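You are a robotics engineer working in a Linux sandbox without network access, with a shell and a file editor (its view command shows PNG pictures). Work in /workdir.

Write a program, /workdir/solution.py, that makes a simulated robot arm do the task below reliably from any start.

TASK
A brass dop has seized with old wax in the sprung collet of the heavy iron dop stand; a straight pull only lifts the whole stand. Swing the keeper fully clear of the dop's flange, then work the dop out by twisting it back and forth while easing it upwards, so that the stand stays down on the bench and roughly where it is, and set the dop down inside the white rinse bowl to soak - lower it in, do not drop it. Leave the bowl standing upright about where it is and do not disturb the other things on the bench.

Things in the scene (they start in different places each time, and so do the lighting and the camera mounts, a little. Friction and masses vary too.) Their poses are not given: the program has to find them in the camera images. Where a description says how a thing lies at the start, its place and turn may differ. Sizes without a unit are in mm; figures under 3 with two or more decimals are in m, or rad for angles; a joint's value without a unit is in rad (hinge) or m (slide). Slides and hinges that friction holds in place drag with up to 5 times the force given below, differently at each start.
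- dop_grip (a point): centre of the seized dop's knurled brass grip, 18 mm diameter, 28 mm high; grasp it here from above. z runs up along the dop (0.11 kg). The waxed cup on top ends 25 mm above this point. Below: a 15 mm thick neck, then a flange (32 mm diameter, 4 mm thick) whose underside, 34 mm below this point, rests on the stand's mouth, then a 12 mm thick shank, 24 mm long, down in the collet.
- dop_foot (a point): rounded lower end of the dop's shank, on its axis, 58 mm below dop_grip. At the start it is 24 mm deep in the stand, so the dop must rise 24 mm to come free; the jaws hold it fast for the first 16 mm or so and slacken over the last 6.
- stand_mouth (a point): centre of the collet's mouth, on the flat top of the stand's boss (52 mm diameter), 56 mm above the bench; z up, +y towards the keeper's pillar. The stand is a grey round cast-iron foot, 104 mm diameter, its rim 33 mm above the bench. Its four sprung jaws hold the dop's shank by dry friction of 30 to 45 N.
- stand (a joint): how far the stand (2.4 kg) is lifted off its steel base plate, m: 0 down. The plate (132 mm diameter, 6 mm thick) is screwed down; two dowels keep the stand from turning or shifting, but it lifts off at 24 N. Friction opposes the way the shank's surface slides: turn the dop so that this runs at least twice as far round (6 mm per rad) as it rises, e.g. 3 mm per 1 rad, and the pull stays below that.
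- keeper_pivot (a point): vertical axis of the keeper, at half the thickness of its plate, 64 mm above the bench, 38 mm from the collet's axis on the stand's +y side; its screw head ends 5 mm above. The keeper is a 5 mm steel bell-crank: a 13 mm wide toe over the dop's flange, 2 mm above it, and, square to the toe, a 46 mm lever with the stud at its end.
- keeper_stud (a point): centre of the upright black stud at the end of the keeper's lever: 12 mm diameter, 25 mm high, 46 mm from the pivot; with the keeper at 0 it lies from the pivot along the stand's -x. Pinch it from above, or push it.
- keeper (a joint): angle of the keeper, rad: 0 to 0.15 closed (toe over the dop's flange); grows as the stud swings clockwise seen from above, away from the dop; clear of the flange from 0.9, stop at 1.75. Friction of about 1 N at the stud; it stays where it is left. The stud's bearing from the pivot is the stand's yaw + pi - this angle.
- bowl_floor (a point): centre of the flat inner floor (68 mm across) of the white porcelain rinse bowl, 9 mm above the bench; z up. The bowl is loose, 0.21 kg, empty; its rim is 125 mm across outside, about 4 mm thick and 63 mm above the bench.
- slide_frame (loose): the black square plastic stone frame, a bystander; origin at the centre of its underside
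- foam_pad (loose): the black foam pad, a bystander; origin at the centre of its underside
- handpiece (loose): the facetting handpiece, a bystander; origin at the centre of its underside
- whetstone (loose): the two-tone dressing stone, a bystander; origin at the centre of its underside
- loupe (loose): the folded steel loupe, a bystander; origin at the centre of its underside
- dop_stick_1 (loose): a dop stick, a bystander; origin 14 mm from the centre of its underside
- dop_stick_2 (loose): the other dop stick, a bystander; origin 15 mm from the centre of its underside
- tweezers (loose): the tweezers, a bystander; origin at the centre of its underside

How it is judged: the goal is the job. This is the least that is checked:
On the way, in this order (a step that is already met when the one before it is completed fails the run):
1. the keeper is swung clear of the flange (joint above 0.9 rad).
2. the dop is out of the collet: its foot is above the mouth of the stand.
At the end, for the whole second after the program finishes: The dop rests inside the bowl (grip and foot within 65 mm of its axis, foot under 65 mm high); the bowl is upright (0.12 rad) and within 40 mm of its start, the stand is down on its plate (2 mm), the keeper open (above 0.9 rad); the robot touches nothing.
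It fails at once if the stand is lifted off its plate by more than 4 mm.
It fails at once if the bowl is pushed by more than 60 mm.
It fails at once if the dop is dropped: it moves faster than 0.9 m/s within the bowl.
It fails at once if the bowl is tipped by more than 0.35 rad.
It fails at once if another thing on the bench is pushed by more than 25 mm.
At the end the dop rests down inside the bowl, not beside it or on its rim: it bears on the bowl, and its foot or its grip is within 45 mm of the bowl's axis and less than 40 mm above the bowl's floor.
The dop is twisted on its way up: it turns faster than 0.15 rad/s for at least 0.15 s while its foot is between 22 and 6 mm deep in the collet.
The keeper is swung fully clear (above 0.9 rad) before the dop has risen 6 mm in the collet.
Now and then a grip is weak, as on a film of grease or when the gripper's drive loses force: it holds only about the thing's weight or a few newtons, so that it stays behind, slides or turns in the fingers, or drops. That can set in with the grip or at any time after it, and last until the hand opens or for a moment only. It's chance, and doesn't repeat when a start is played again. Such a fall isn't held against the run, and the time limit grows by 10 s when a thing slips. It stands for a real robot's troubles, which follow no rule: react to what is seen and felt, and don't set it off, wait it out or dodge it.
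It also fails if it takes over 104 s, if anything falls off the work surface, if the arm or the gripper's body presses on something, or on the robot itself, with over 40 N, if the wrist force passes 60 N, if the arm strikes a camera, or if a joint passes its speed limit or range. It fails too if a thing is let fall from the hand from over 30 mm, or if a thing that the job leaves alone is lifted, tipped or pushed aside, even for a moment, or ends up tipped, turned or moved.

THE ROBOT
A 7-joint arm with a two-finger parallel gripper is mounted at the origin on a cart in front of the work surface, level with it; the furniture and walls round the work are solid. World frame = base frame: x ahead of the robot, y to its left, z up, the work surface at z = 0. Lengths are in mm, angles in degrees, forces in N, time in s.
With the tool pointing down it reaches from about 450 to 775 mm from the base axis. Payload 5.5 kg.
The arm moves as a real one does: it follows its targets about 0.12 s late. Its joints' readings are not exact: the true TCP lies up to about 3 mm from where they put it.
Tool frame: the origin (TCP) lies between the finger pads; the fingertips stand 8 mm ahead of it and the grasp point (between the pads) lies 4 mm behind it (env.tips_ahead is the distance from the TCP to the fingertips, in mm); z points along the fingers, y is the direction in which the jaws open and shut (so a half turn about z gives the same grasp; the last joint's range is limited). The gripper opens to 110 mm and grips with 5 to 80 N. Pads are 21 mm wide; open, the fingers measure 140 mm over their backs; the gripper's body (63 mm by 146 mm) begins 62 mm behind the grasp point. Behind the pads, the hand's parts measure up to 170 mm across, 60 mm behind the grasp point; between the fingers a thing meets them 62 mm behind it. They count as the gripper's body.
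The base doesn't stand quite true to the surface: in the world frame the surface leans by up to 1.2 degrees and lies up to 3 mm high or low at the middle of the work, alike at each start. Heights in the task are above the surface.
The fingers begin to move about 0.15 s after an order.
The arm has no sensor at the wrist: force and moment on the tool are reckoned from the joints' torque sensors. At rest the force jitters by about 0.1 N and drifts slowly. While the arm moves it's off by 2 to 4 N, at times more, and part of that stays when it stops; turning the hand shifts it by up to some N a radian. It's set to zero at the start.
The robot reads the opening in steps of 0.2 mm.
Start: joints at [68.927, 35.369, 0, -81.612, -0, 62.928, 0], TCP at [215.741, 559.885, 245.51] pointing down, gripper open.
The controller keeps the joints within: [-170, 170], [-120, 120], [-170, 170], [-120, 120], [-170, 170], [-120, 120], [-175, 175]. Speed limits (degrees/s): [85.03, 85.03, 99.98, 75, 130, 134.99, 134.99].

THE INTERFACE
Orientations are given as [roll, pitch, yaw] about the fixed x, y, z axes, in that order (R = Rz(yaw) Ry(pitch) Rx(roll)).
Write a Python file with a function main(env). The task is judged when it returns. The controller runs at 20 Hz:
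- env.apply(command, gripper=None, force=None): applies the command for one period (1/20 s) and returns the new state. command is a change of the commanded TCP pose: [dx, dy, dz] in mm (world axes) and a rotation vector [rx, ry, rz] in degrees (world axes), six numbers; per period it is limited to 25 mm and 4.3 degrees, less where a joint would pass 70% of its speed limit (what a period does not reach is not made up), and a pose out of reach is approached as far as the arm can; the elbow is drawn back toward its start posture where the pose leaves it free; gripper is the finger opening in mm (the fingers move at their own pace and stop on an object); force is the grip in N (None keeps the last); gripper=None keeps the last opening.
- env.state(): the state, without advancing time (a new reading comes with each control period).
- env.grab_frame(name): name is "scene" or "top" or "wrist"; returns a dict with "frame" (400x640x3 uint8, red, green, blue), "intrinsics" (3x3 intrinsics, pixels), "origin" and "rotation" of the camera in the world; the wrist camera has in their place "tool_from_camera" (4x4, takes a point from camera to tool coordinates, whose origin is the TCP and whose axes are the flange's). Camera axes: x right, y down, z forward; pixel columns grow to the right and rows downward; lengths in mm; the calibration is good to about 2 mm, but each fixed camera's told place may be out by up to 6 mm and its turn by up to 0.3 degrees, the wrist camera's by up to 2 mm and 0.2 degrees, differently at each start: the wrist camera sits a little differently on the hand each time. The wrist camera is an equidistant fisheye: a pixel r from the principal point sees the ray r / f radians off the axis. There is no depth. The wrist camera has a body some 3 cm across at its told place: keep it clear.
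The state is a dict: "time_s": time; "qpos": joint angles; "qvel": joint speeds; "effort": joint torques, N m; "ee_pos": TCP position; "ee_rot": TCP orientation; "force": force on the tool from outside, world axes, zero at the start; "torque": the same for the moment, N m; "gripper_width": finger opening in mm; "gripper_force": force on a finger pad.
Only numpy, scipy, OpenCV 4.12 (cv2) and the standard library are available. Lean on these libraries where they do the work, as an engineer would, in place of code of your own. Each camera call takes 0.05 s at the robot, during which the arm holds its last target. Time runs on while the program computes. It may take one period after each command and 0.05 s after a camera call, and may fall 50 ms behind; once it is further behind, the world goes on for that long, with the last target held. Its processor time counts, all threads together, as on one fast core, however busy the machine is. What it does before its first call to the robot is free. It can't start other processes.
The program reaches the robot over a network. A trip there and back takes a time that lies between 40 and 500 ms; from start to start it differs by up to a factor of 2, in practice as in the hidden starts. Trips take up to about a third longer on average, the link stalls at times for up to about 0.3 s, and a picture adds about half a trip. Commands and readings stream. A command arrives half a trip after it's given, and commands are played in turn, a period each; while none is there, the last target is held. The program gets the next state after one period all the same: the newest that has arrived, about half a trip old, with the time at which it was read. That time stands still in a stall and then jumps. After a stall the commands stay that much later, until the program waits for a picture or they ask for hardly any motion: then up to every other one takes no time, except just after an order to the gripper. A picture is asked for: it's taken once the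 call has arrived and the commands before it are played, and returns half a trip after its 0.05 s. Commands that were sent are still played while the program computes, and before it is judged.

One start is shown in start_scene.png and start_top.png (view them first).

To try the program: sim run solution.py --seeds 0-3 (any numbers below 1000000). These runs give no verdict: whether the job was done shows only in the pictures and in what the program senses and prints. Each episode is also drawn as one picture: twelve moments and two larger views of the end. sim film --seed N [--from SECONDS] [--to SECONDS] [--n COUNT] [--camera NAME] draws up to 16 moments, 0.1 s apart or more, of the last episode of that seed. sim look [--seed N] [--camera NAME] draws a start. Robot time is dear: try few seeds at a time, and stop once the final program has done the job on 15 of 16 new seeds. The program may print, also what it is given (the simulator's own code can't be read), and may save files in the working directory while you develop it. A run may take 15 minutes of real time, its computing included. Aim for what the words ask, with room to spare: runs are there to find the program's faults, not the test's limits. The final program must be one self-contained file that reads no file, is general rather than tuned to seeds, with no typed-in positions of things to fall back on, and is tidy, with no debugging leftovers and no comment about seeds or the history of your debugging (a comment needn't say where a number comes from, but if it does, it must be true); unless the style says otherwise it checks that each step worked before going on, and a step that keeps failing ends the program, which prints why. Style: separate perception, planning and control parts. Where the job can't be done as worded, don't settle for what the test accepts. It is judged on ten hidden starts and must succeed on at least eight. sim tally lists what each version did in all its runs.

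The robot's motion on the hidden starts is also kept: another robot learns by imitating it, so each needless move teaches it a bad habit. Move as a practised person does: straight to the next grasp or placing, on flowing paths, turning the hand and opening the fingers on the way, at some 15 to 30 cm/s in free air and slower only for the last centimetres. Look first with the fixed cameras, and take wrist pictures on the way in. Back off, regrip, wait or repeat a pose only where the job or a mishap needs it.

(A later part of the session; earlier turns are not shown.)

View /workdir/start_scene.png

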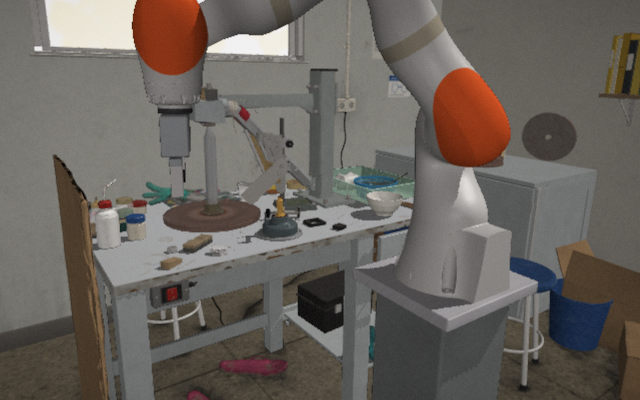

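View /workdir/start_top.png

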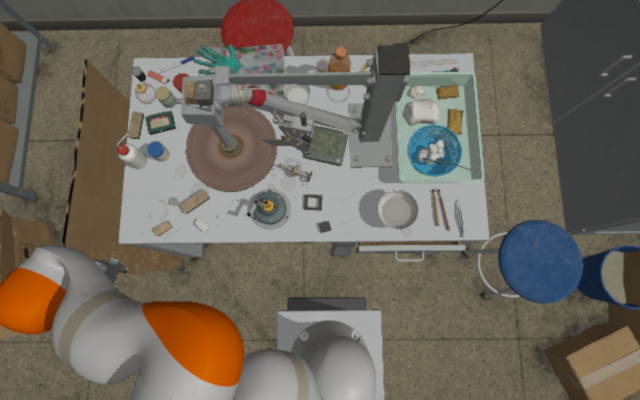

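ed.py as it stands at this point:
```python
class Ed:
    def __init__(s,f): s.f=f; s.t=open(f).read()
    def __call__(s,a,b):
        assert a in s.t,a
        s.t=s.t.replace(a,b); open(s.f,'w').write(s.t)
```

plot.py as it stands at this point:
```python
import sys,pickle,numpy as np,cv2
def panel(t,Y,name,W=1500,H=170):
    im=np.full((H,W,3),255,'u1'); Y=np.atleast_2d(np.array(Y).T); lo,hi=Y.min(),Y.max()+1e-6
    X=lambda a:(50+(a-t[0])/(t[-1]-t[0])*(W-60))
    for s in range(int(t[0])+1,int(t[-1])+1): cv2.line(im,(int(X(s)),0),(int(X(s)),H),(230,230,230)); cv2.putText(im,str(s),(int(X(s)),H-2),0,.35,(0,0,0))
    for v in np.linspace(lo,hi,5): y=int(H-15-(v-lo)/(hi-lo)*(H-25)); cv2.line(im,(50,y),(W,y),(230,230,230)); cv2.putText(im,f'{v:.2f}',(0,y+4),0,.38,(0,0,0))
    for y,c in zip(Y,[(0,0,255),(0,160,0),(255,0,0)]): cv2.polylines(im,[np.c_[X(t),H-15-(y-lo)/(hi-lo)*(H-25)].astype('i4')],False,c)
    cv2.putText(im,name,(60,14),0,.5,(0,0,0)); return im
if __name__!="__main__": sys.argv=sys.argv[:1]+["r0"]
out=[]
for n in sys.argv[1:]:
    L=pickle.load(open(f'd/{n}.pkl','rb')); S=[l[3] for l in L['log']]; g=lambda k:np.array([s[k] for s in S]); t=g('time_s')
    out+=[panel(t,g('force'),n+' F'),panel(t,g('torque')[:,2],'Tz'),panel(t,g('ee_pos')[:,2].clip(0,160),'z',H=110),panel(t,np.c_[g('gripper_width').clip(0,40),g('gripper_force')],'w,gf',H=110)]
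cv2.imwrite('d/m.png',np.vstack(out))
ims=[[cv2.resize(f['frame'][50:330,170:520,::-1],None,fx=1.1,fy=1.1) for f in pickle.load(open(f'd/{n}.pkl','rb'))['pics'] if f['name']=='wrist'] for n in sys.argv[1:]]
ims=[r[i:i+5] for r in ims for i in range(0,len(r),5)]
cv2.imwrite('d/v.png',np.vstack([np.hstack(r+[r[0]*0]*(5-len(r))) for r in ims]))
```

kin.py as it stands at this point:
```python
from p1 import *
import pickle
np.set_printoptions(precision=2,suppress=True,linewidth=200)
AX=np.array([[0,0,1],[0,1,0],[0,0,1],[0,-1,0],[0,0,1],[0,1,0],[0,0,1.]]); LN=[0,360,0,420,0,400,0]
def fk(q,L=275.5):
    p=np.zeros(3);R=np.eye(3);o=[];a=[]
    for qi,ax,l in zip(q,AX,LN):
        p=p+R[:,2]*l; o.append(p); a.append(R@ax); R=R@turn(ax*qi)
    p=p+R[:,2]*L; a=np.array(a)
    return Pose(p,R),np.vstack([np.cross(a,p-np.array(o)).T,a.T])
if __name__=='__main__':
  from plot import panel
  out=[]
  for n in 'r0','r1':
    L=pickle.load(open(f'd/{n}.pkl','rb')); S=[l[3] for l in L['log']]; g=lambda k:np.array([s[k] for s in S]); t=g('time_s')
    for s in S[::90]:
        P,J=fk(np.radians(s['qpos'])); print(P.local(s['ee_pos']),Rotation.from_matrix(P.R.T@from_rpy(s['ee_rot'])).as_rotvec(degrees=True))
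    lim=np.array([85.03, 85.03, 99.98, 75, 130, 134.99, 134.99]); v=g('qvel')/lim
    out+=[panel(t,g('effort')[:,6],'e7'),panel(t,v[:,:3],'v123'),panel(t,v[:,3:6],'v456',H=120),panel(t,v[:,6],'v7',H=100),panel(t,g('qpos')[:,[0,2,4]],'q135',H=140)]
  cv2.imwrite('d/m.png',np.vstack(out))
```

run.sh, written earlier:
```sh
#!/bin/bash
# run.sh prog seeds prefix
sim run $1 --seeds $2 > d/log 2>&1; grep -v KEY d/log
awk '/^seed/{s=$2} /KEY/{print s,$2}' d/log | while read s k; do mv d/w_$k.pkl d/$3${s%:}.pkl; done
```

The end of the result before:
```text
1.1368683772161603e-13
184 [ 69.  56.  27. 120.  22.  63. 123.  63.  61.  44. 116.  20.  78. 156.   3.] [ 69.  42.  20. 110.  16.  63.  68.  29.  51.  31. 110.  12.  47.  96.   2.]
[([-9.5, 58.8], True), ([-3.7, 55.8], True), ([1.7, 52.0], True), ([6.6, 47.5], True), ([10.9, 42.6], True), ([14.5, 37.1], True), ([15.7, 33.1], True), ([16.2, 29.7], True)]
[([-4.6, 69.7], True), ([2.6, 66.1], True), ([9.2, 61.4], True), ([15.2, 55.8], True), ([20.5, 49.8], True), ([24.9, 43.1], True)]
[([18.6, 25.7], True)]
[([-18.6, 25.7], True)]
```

```bash
cd /workdir; python3 - <<'E'
from ed import Ed
r=Ed('p2.py')
r("np.radians([24, 82])","np.radians([24, 90])")
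r("first = np.clip(side * swing, TOUCH_LEAN, LYING_LEAN)","first = np.clip(side * swing, TOUCH_LEAN, LYING_LEAN - 0.2)")
r("/ 0.12)","/ 0.08)")
r("np.radians([60, 82]), [29, 34]","np.radians([60, 90]), [29, 36]")
E
python3 t4.py | tail -4;cat p1.py p2.py rec.py > dev.py; ./run.sh dev.py 2,4,5 r; python3 plot.py r2 r4 r5
```

View /workdir/d/m.png

```text
[([-9.5, 58.8], True), ([-5.6, 56.9], True), ([-2.0, 54.7], True), ([1.5, 52.2], True), ([4.7, 49.4], True), ([7.8, 46.3], True), ([10.5, 43.1], True), ([13.0, 39.6], True), ([14.8, 36.0], True), ([15.5, 33.6], True), ([16.0, 31.5], True), ([16.1, 29.2], True)]
[([-4.6, 69.7], True), ([0.1, 67.5], True), ([4.6, 64.8], True), ([8.9, 61.7], True), ([12.9, 58.2], True), ([16.6, 54.4], True), ([20.0, 50.4], True), ([23.0, 46.2], True), ([25.3, 41.7], True)]
[([19.0, 27.7], True), ([18.4, 24.5], True)]
[([-19.0, 27.7], True), ([-18.4, 24.5], True)]
seed 2: stopped at 19.15 s: the force at the wrist passed 60 N (19.15 s, 0.11 s of it while the program computed)
  peaks (forces smoothed over 0.04 s; joint_speed as a share of its limit): {'wrist_N': 66.05, 'joint_speed': 0.49}
  printed:
    3.0 fit_stand [443.05 181.25  -2.49  -0.15   0.09 -33.26] 0.08
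    6.8 fit_stand [443.24 181.39  -2.44  -0.14  -0.01 -33.35] 0.1 1.33
    15.1 twist_out True
    15.1 plan_carry path 1.75
    17.2 fit_bowl [479.   -94.93  -2.19]
    17.2 find_dop_in_hand P[ 0.1 -0.4 -4.7] z[-0.02 -0.   -1.  ] 0.83
seed 4: stopped at 19.01 s: the force at the wrist passed 60 N (19.01 s, 0.17 s of it while the program computed)
  peaks (forces smoothed over 0.04 s; joint_speed as a share of its limit): {'wrist_N': 60.12, 'joint_speed': 0.5}
  printed:
    3.0 fit_stand [489.73 154.67  -3.32   0.01   0.05 -34.33] 0.11
    6.8 fit_stand [489.77 154.73  -3.05   0.01  -0.   -34.04] 0.12 1.35
    15.1 twist_out True
    15.1 plan_carry path 1.4
    17.2 fit_bowl [ 476.01 -126.96   -3.09]
    17.2 find_dop_in_hand P[ 0.1 -0.3 -5. ] z[-0.02  0.   -1.  ] 0.84
seed 5: stopped at 20.47 s: the force at the wrist passed 60 N (20.47 s, 0.17 s of it while the program computed)
  peaks (forces smoothed over 0.04 s; joint_speed as a share of its limit): {'wrist_N': 63.4, 'joint_speed': 0.52}
  printed:
    4.1 fit_stand [ 437.93 -230.54   -0.69   -0.2    -0.    -18.31] 0.14
    7.8 fit_stand [ 438.27 -230.01   -1.56   -0.04   -0.18  -17.21] 0.15 1.38
    16.0 twist_out True
    16.0 plan_carry path 4.89
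    18.6 fit_bowl [451.82 160.92  -1.73]
    18.6 find_dop_in_hand P[-0.1 -0.4 -4.6] z[-0.01 -0.01 -1.  ] 0.85
seed 2 drawn, picture: /workdir/pics/film_32_2.png
seed 4 drawn, picture: /workdir/pics/film_32_4.png
seed 5 drawn, picture: /workdir/pics/film_32_5.png
3 run
```

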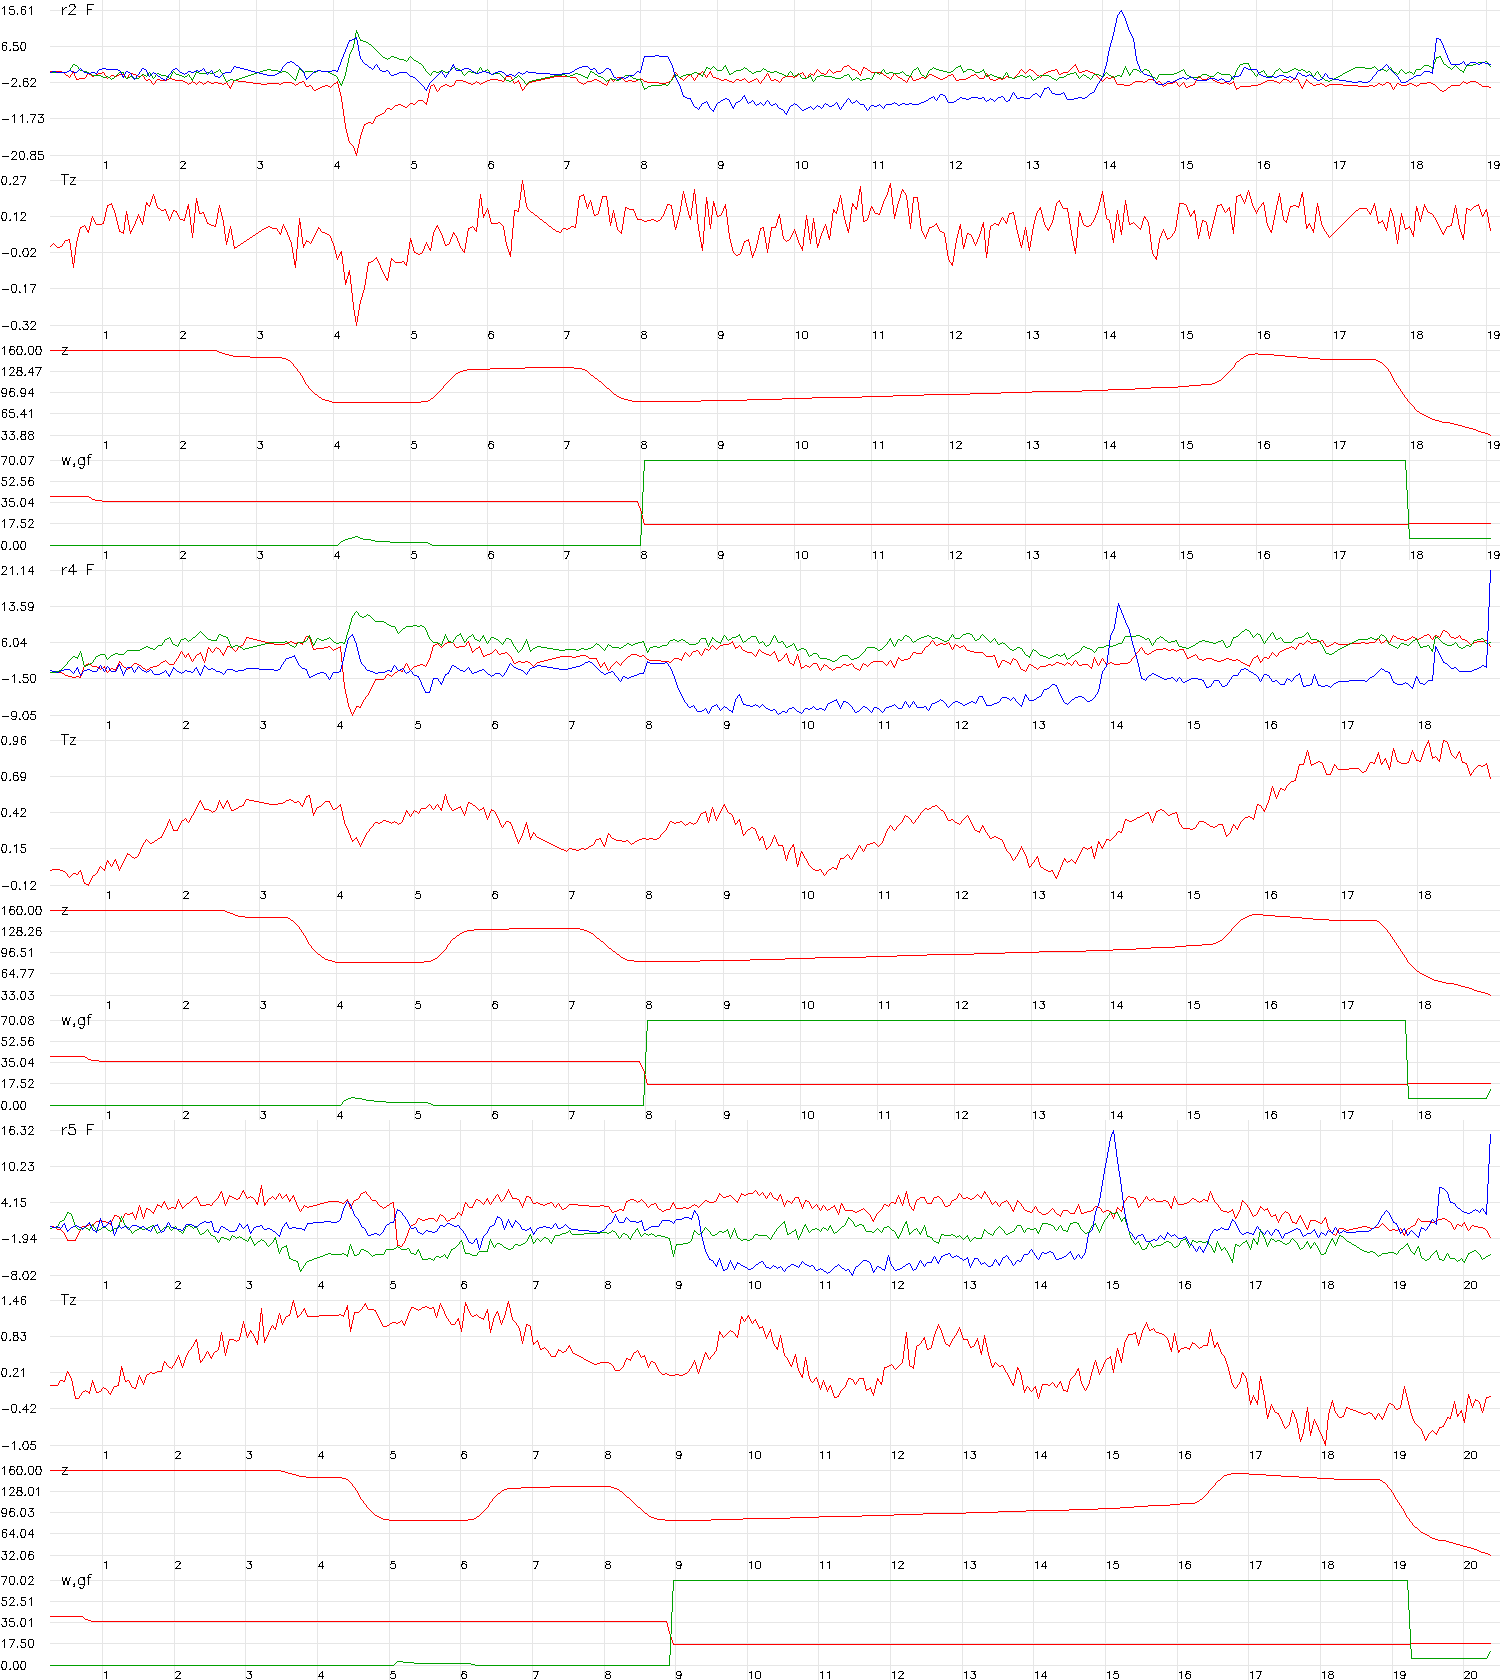

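```bash
cd /workdir; sim film --seed 4 --from 18.1 --to 19.0 --n 9 --camera wrist
```

```text
picture: /workdir/pics/part_0_4.png
```

View /workdir/pics/part_0_4.png

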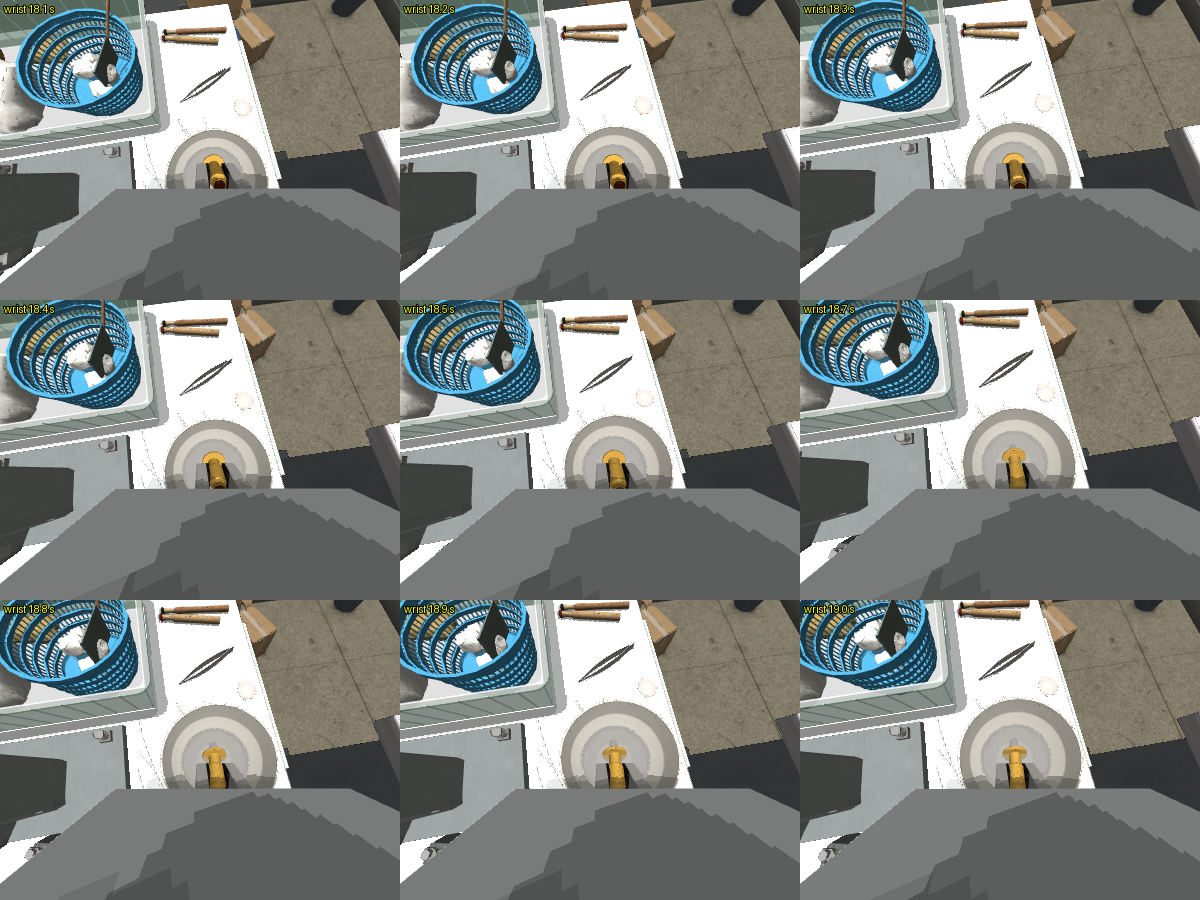

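```bash
cd /workdir; sim film --seed 4 --from 19.0 --to 19.0 --n 1 --camera wrist;  sim film --seed 5 --from 20.45 --to 20.45 --n 1 --camera scene; python3 - <<'E'
import cv2,glob,pickle,numpy as np,os
np.set_printoptions(precision=1,suppress=True,linewidth=200)
f=sorted(glob.glob('pics/part*'),key=os.path.getmtime)[-2:]; a,b=[cv2.imread(x) for x in f]; print(a.shape,b.shape)
h,w=a.shape[:2]
cv2.imwrite('d/m.png',np.hstack([cv2.resize(a[int(h*.3):int(h*.7),int(w*.38):int(w*.68)],(800,800),interpolation=cv2.INTER_CUBIC),cv2.resize(b[int(h*.3):int(h*.65),int(w*.33):int(w*.59)],(800,800),interpolation=cv2.INTER_CUBIC)]))
for l in pickle.load(open('d/r4.pkl','rb'))['log'][-20:]: s=l[3]; print(round(s['time_s'],2),s['ee_pos'],s['force'],s['torque'].round(2),s['gripper_width'],round(s['gripper_force'],1))
E
```

View /workdir/d/m.png

```text
picture: /workdir/pics/part_1_4.png
picture: /workdir/pics/part_2_5.png
(450, 1200, 3) (450, 1200, 3)
17.98 [ 474.4 -136.8   70. ] [ 6.7  6.8 -1.1] [ 1.6 -0.9  0.8] 17.908 5.0
18.03 [ 474.5 -136.8   65.4] [ 6.8  4.9 -2.6] [ 1.4 -0.9  0.8] 17.908 5.0
18.08 [ 474.6 -136.7   61.7] [ 7.5  5.2 -2.7] [ 1.5 -1.   0.9] 17.908 5.0
18.13 [ 474.6 -136.3   58.7] [ 7.8  5.3 -1.9] [ 1.4 -1.1  0.9] 17.908 5.0
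18.18 [ 474.8 -135.6   56.5] [ 6.7  4.1 -1.9] [ 1.3 -1.   0.8] 17.908 5.0
18.23 [ 475.1 -134.5   54.8] [7.4 7.3 5.3] [ 1.2 -0.8  0.8] 17.908 5.0
18.28 [ 475.4 -133.    53.4] [7.1 6.8 3.8] [ 1.2 -0.8  0.8] 17.908 5.0
18.33 [ 475.7 -131.4   52.1] [8.5 5.9 2. ] [ 1.2 -1.   1. ] 17.908 5.0
18.38 [ 476.  -129.6   50.8] [8.2 5.3 1.4] [ 1.2 -1.   0.9] 17.908 5.0
18.43 [ 476.3 -127.9   49.5] [7.1 5.5 0.7] [ 1.2 -0.9  0.8] 17.908 5.0
18.48 [ 476.6 -126.2   48.1] [6.8 6.  0.8] [ 1.2 -0.9  0.8] 17.908 5.0
18.53 [ 476.9 -124.6   46.7] [7.5 5.1 0. ] [ 1.2 -0.9  0.9] 17.908 5.0
18.58 [ 477.1 -123.    45.2] [6.7 4.9 0.1] [ 1.2 -0.9  0.8] 17.908 5.0
18.63 [ 477.4 -121.4   43.7] [6.4 5.4 0.1] [ 1.2 -0.8  0.8] 17.908 5.0
18.68 [ 477.7 -119.9   42. ] [ 5.7  5.2 -0.1] [ 1.2 -0.8  0.7] 17.908 5.0
18.73 [ 477.9 -118.5   40.3] [6.1 6.4 0.4] [ 1.3 -0.8  0.7] 17.908 5.0
18.78 [ 478.2 -117.2   38.6] [6.3 6.6 0.6] [ 1.3 -0.8  0.8] 17.908 5.0
18.83 [ 478.4 -116.    36.8] [6.2 6.9 1.2] [ 1.3 -0.8  0.8] 17.908 5.0
18.88 [ 478.5 -114.9   34.9] [6.4 5.8 0.9] [ 1.2 -0.9  0.8] 17.908 5.0
18.93 [ 478.7 -114.2   33. ] [ 5.2  6.1 21.1] [-0.4 -0.8  0.7] 17.908 12.4
```

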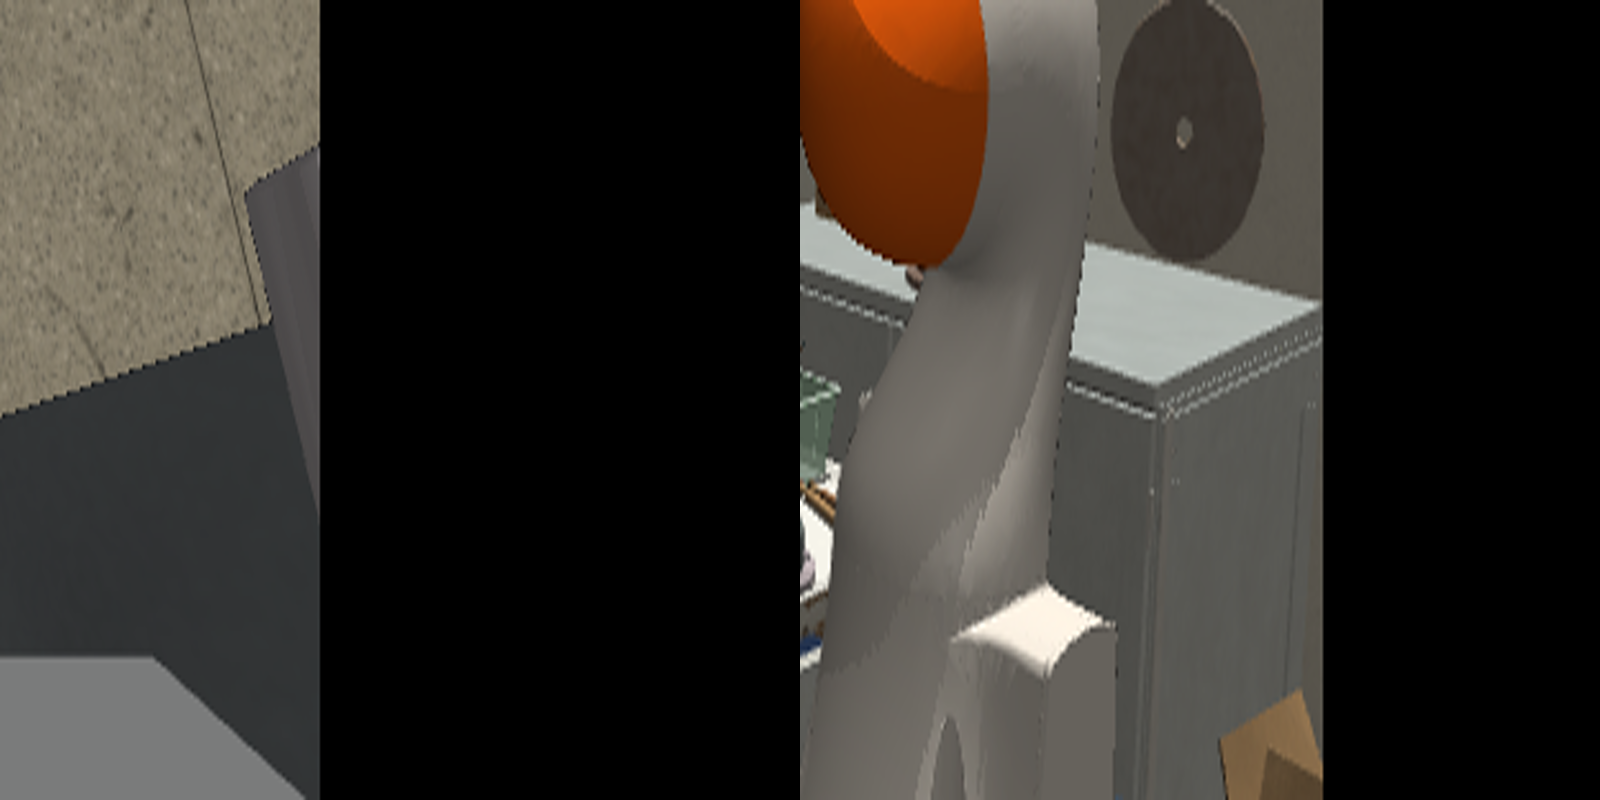

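```bash
cd /workdir; python3 - <<'E'
import cv2,numpy as np
a,b=[cv2.imread(f'pics/part_{x}.png') for x in('1_4','2_5')]
cv2.imwrite('d/m.png',np.hstack([cv2.resize(a[130:310,235:415],(900,900),interpolation=cv2.INTER_CUBIC),cv2.resize(b[150:310,190:350],(900,900),interpolation=cv2.INTER_CUBIC)]))
E
```

View /workdir/d/m.png

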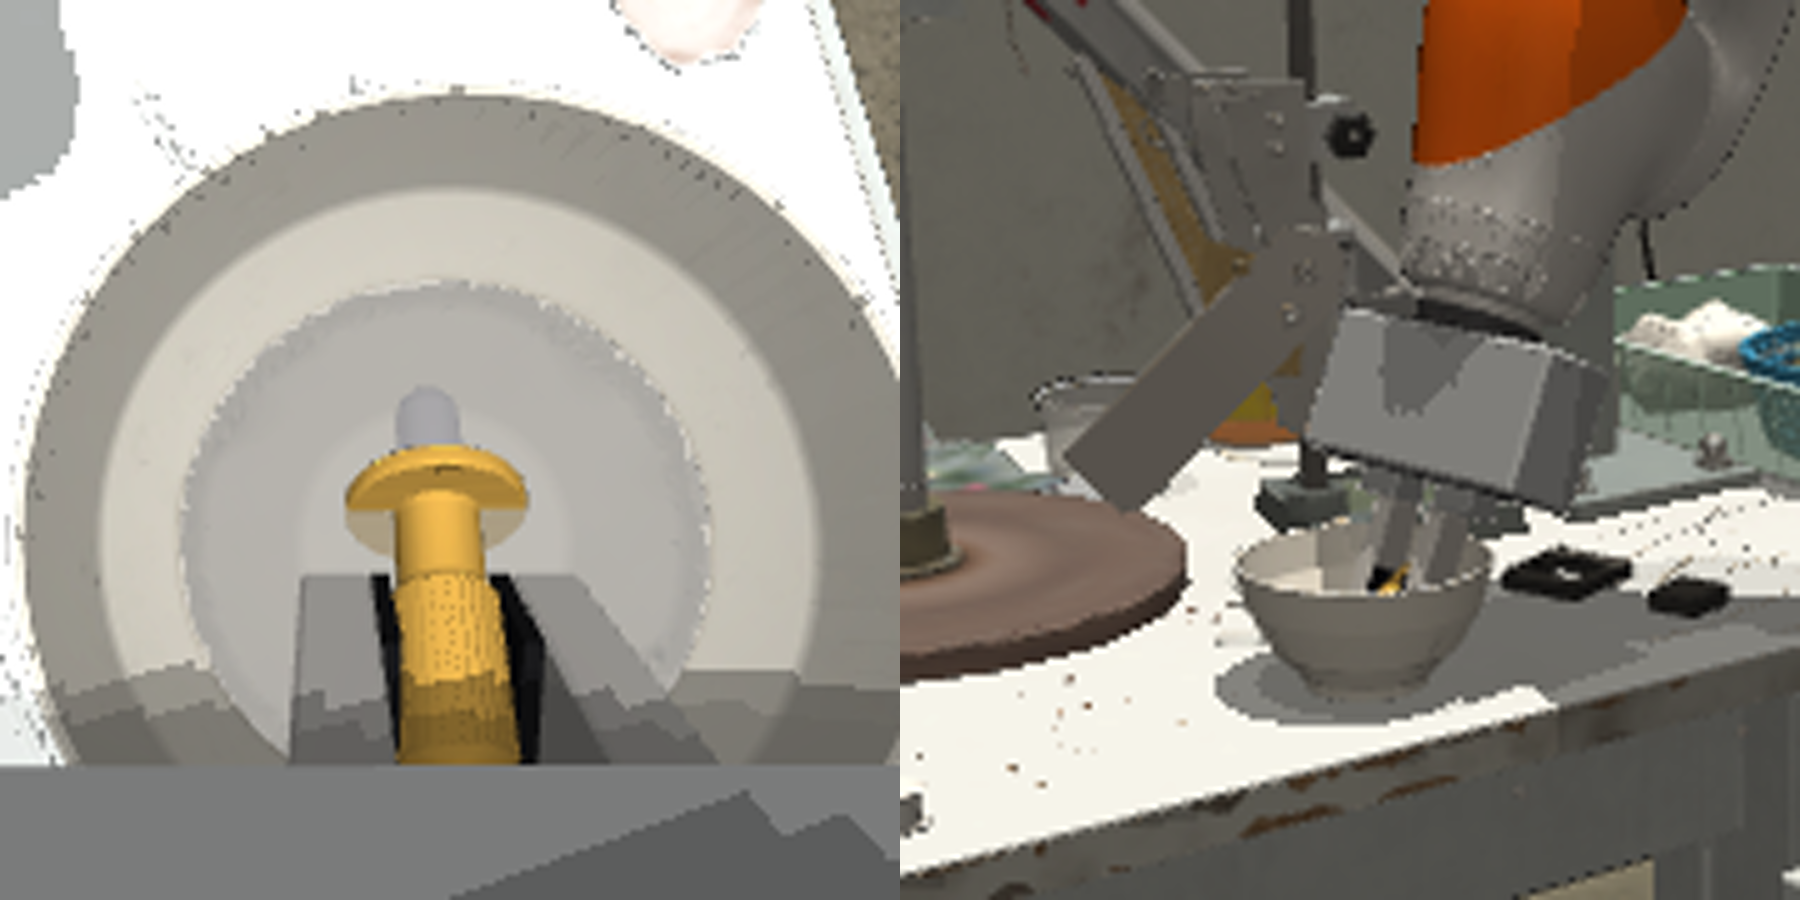

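```bash
cd /workdir; python3 - <<'E'
import pickle,numpy as np
from kin import *
np.set_printoptions(precision=2,suppress=True,linewidth=200)
S=[l[3] for l in pickle.load(open('d/r2.pkl','rb'))['log']]
for s in S:
    if 3.9<s['time_s']<4.5: print(s['force'],s['torque'],s['gripper_force'])
for n in 'r4','r5':
  S=[l[3] for l in pickle.load(open(f'd/{n}.pkl','rb'))['log']]
  for s in S[-3:]: print(n,s['ee_pos'],s['force'],s['torque'],s['gripper_force'],s['gripper_width'])
  print(from_rpy(S[-1]['ee_rot'])[:,2])
E
```

```text
[-3.45  0.1   0.17] [-0.   -0.22  0.05] 0.0
[-3.9  -0.4   0.26] [ 0.02 -0.21  0.04] 0.0
[-3.01 -0.66  0.48] [ 0.   -0.17  0.01] 0.0
[-2.44 -1.28  0.25] [ 0.02 -0.11 -0.05] 0.0
[-6.57 -3.39  2.88] [-0.42  0.74 -0.02] 2.6021647453308105
[-13.67  -0.65   5.36] [ 0.24  1.83 -0.15] 4.5130665600299835
[-17.64   4.13   7.97] [ 0.78  2.38 -0.1 ] 5.71734756231308
[-18.63   6.49   8.23] [ 1.4   3.04 -0.24] 6.5853095054626465
[-20.85  10.42   8.61] [ 1.99  3.51 -0.32] 7.151244431734085
[-16.24   7.84   3.46] [ 1.55  2.63 -0.22] 5.638856738805771
[-13.05   7.57   2.2 ] [ 1.37  2.23 -0.17] 4.806750565767288
[-12.77   7.09   1.53] [ 1.16  1.86 -0.07] 4.143724143505096
r4 [ 478.36 -116.     36.77] [6.21 6.88 1.21] [ 1.31 -0.82  0.76] 4.999978691339493 17.908
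r4 [ 478.54 -114.93   34.87] [6.4  5.79 0.85] [ 1.2  -0.86  0.78] 5.014834634030763 17.908
r4 [ 478.7  -114.23   33.03] [ 5.24  6.11 21.14] [-0.44 -0.78  0.67] 12.380434483984573 17.908
[-0.07 -0.42 -0.91]
r5 [453.72 148.02  35.92] [ 0.02 -5.47  3.12] [-1.11 -0.33 -0.48] 4.999903813004494 17.908
r5 [453.86 147.2   33.95] [-0.52 -4.99  2.08] [-1.24 -0.04 -0.23] 4.999919682741165 17.908
r5 [453.96 146.53  32.06] [-1.8  -4.64 15.61] [-0.19  0.42 -0.2 ] 10.887601616122993 17.908
[-0.07  0.41 -0.91]
```

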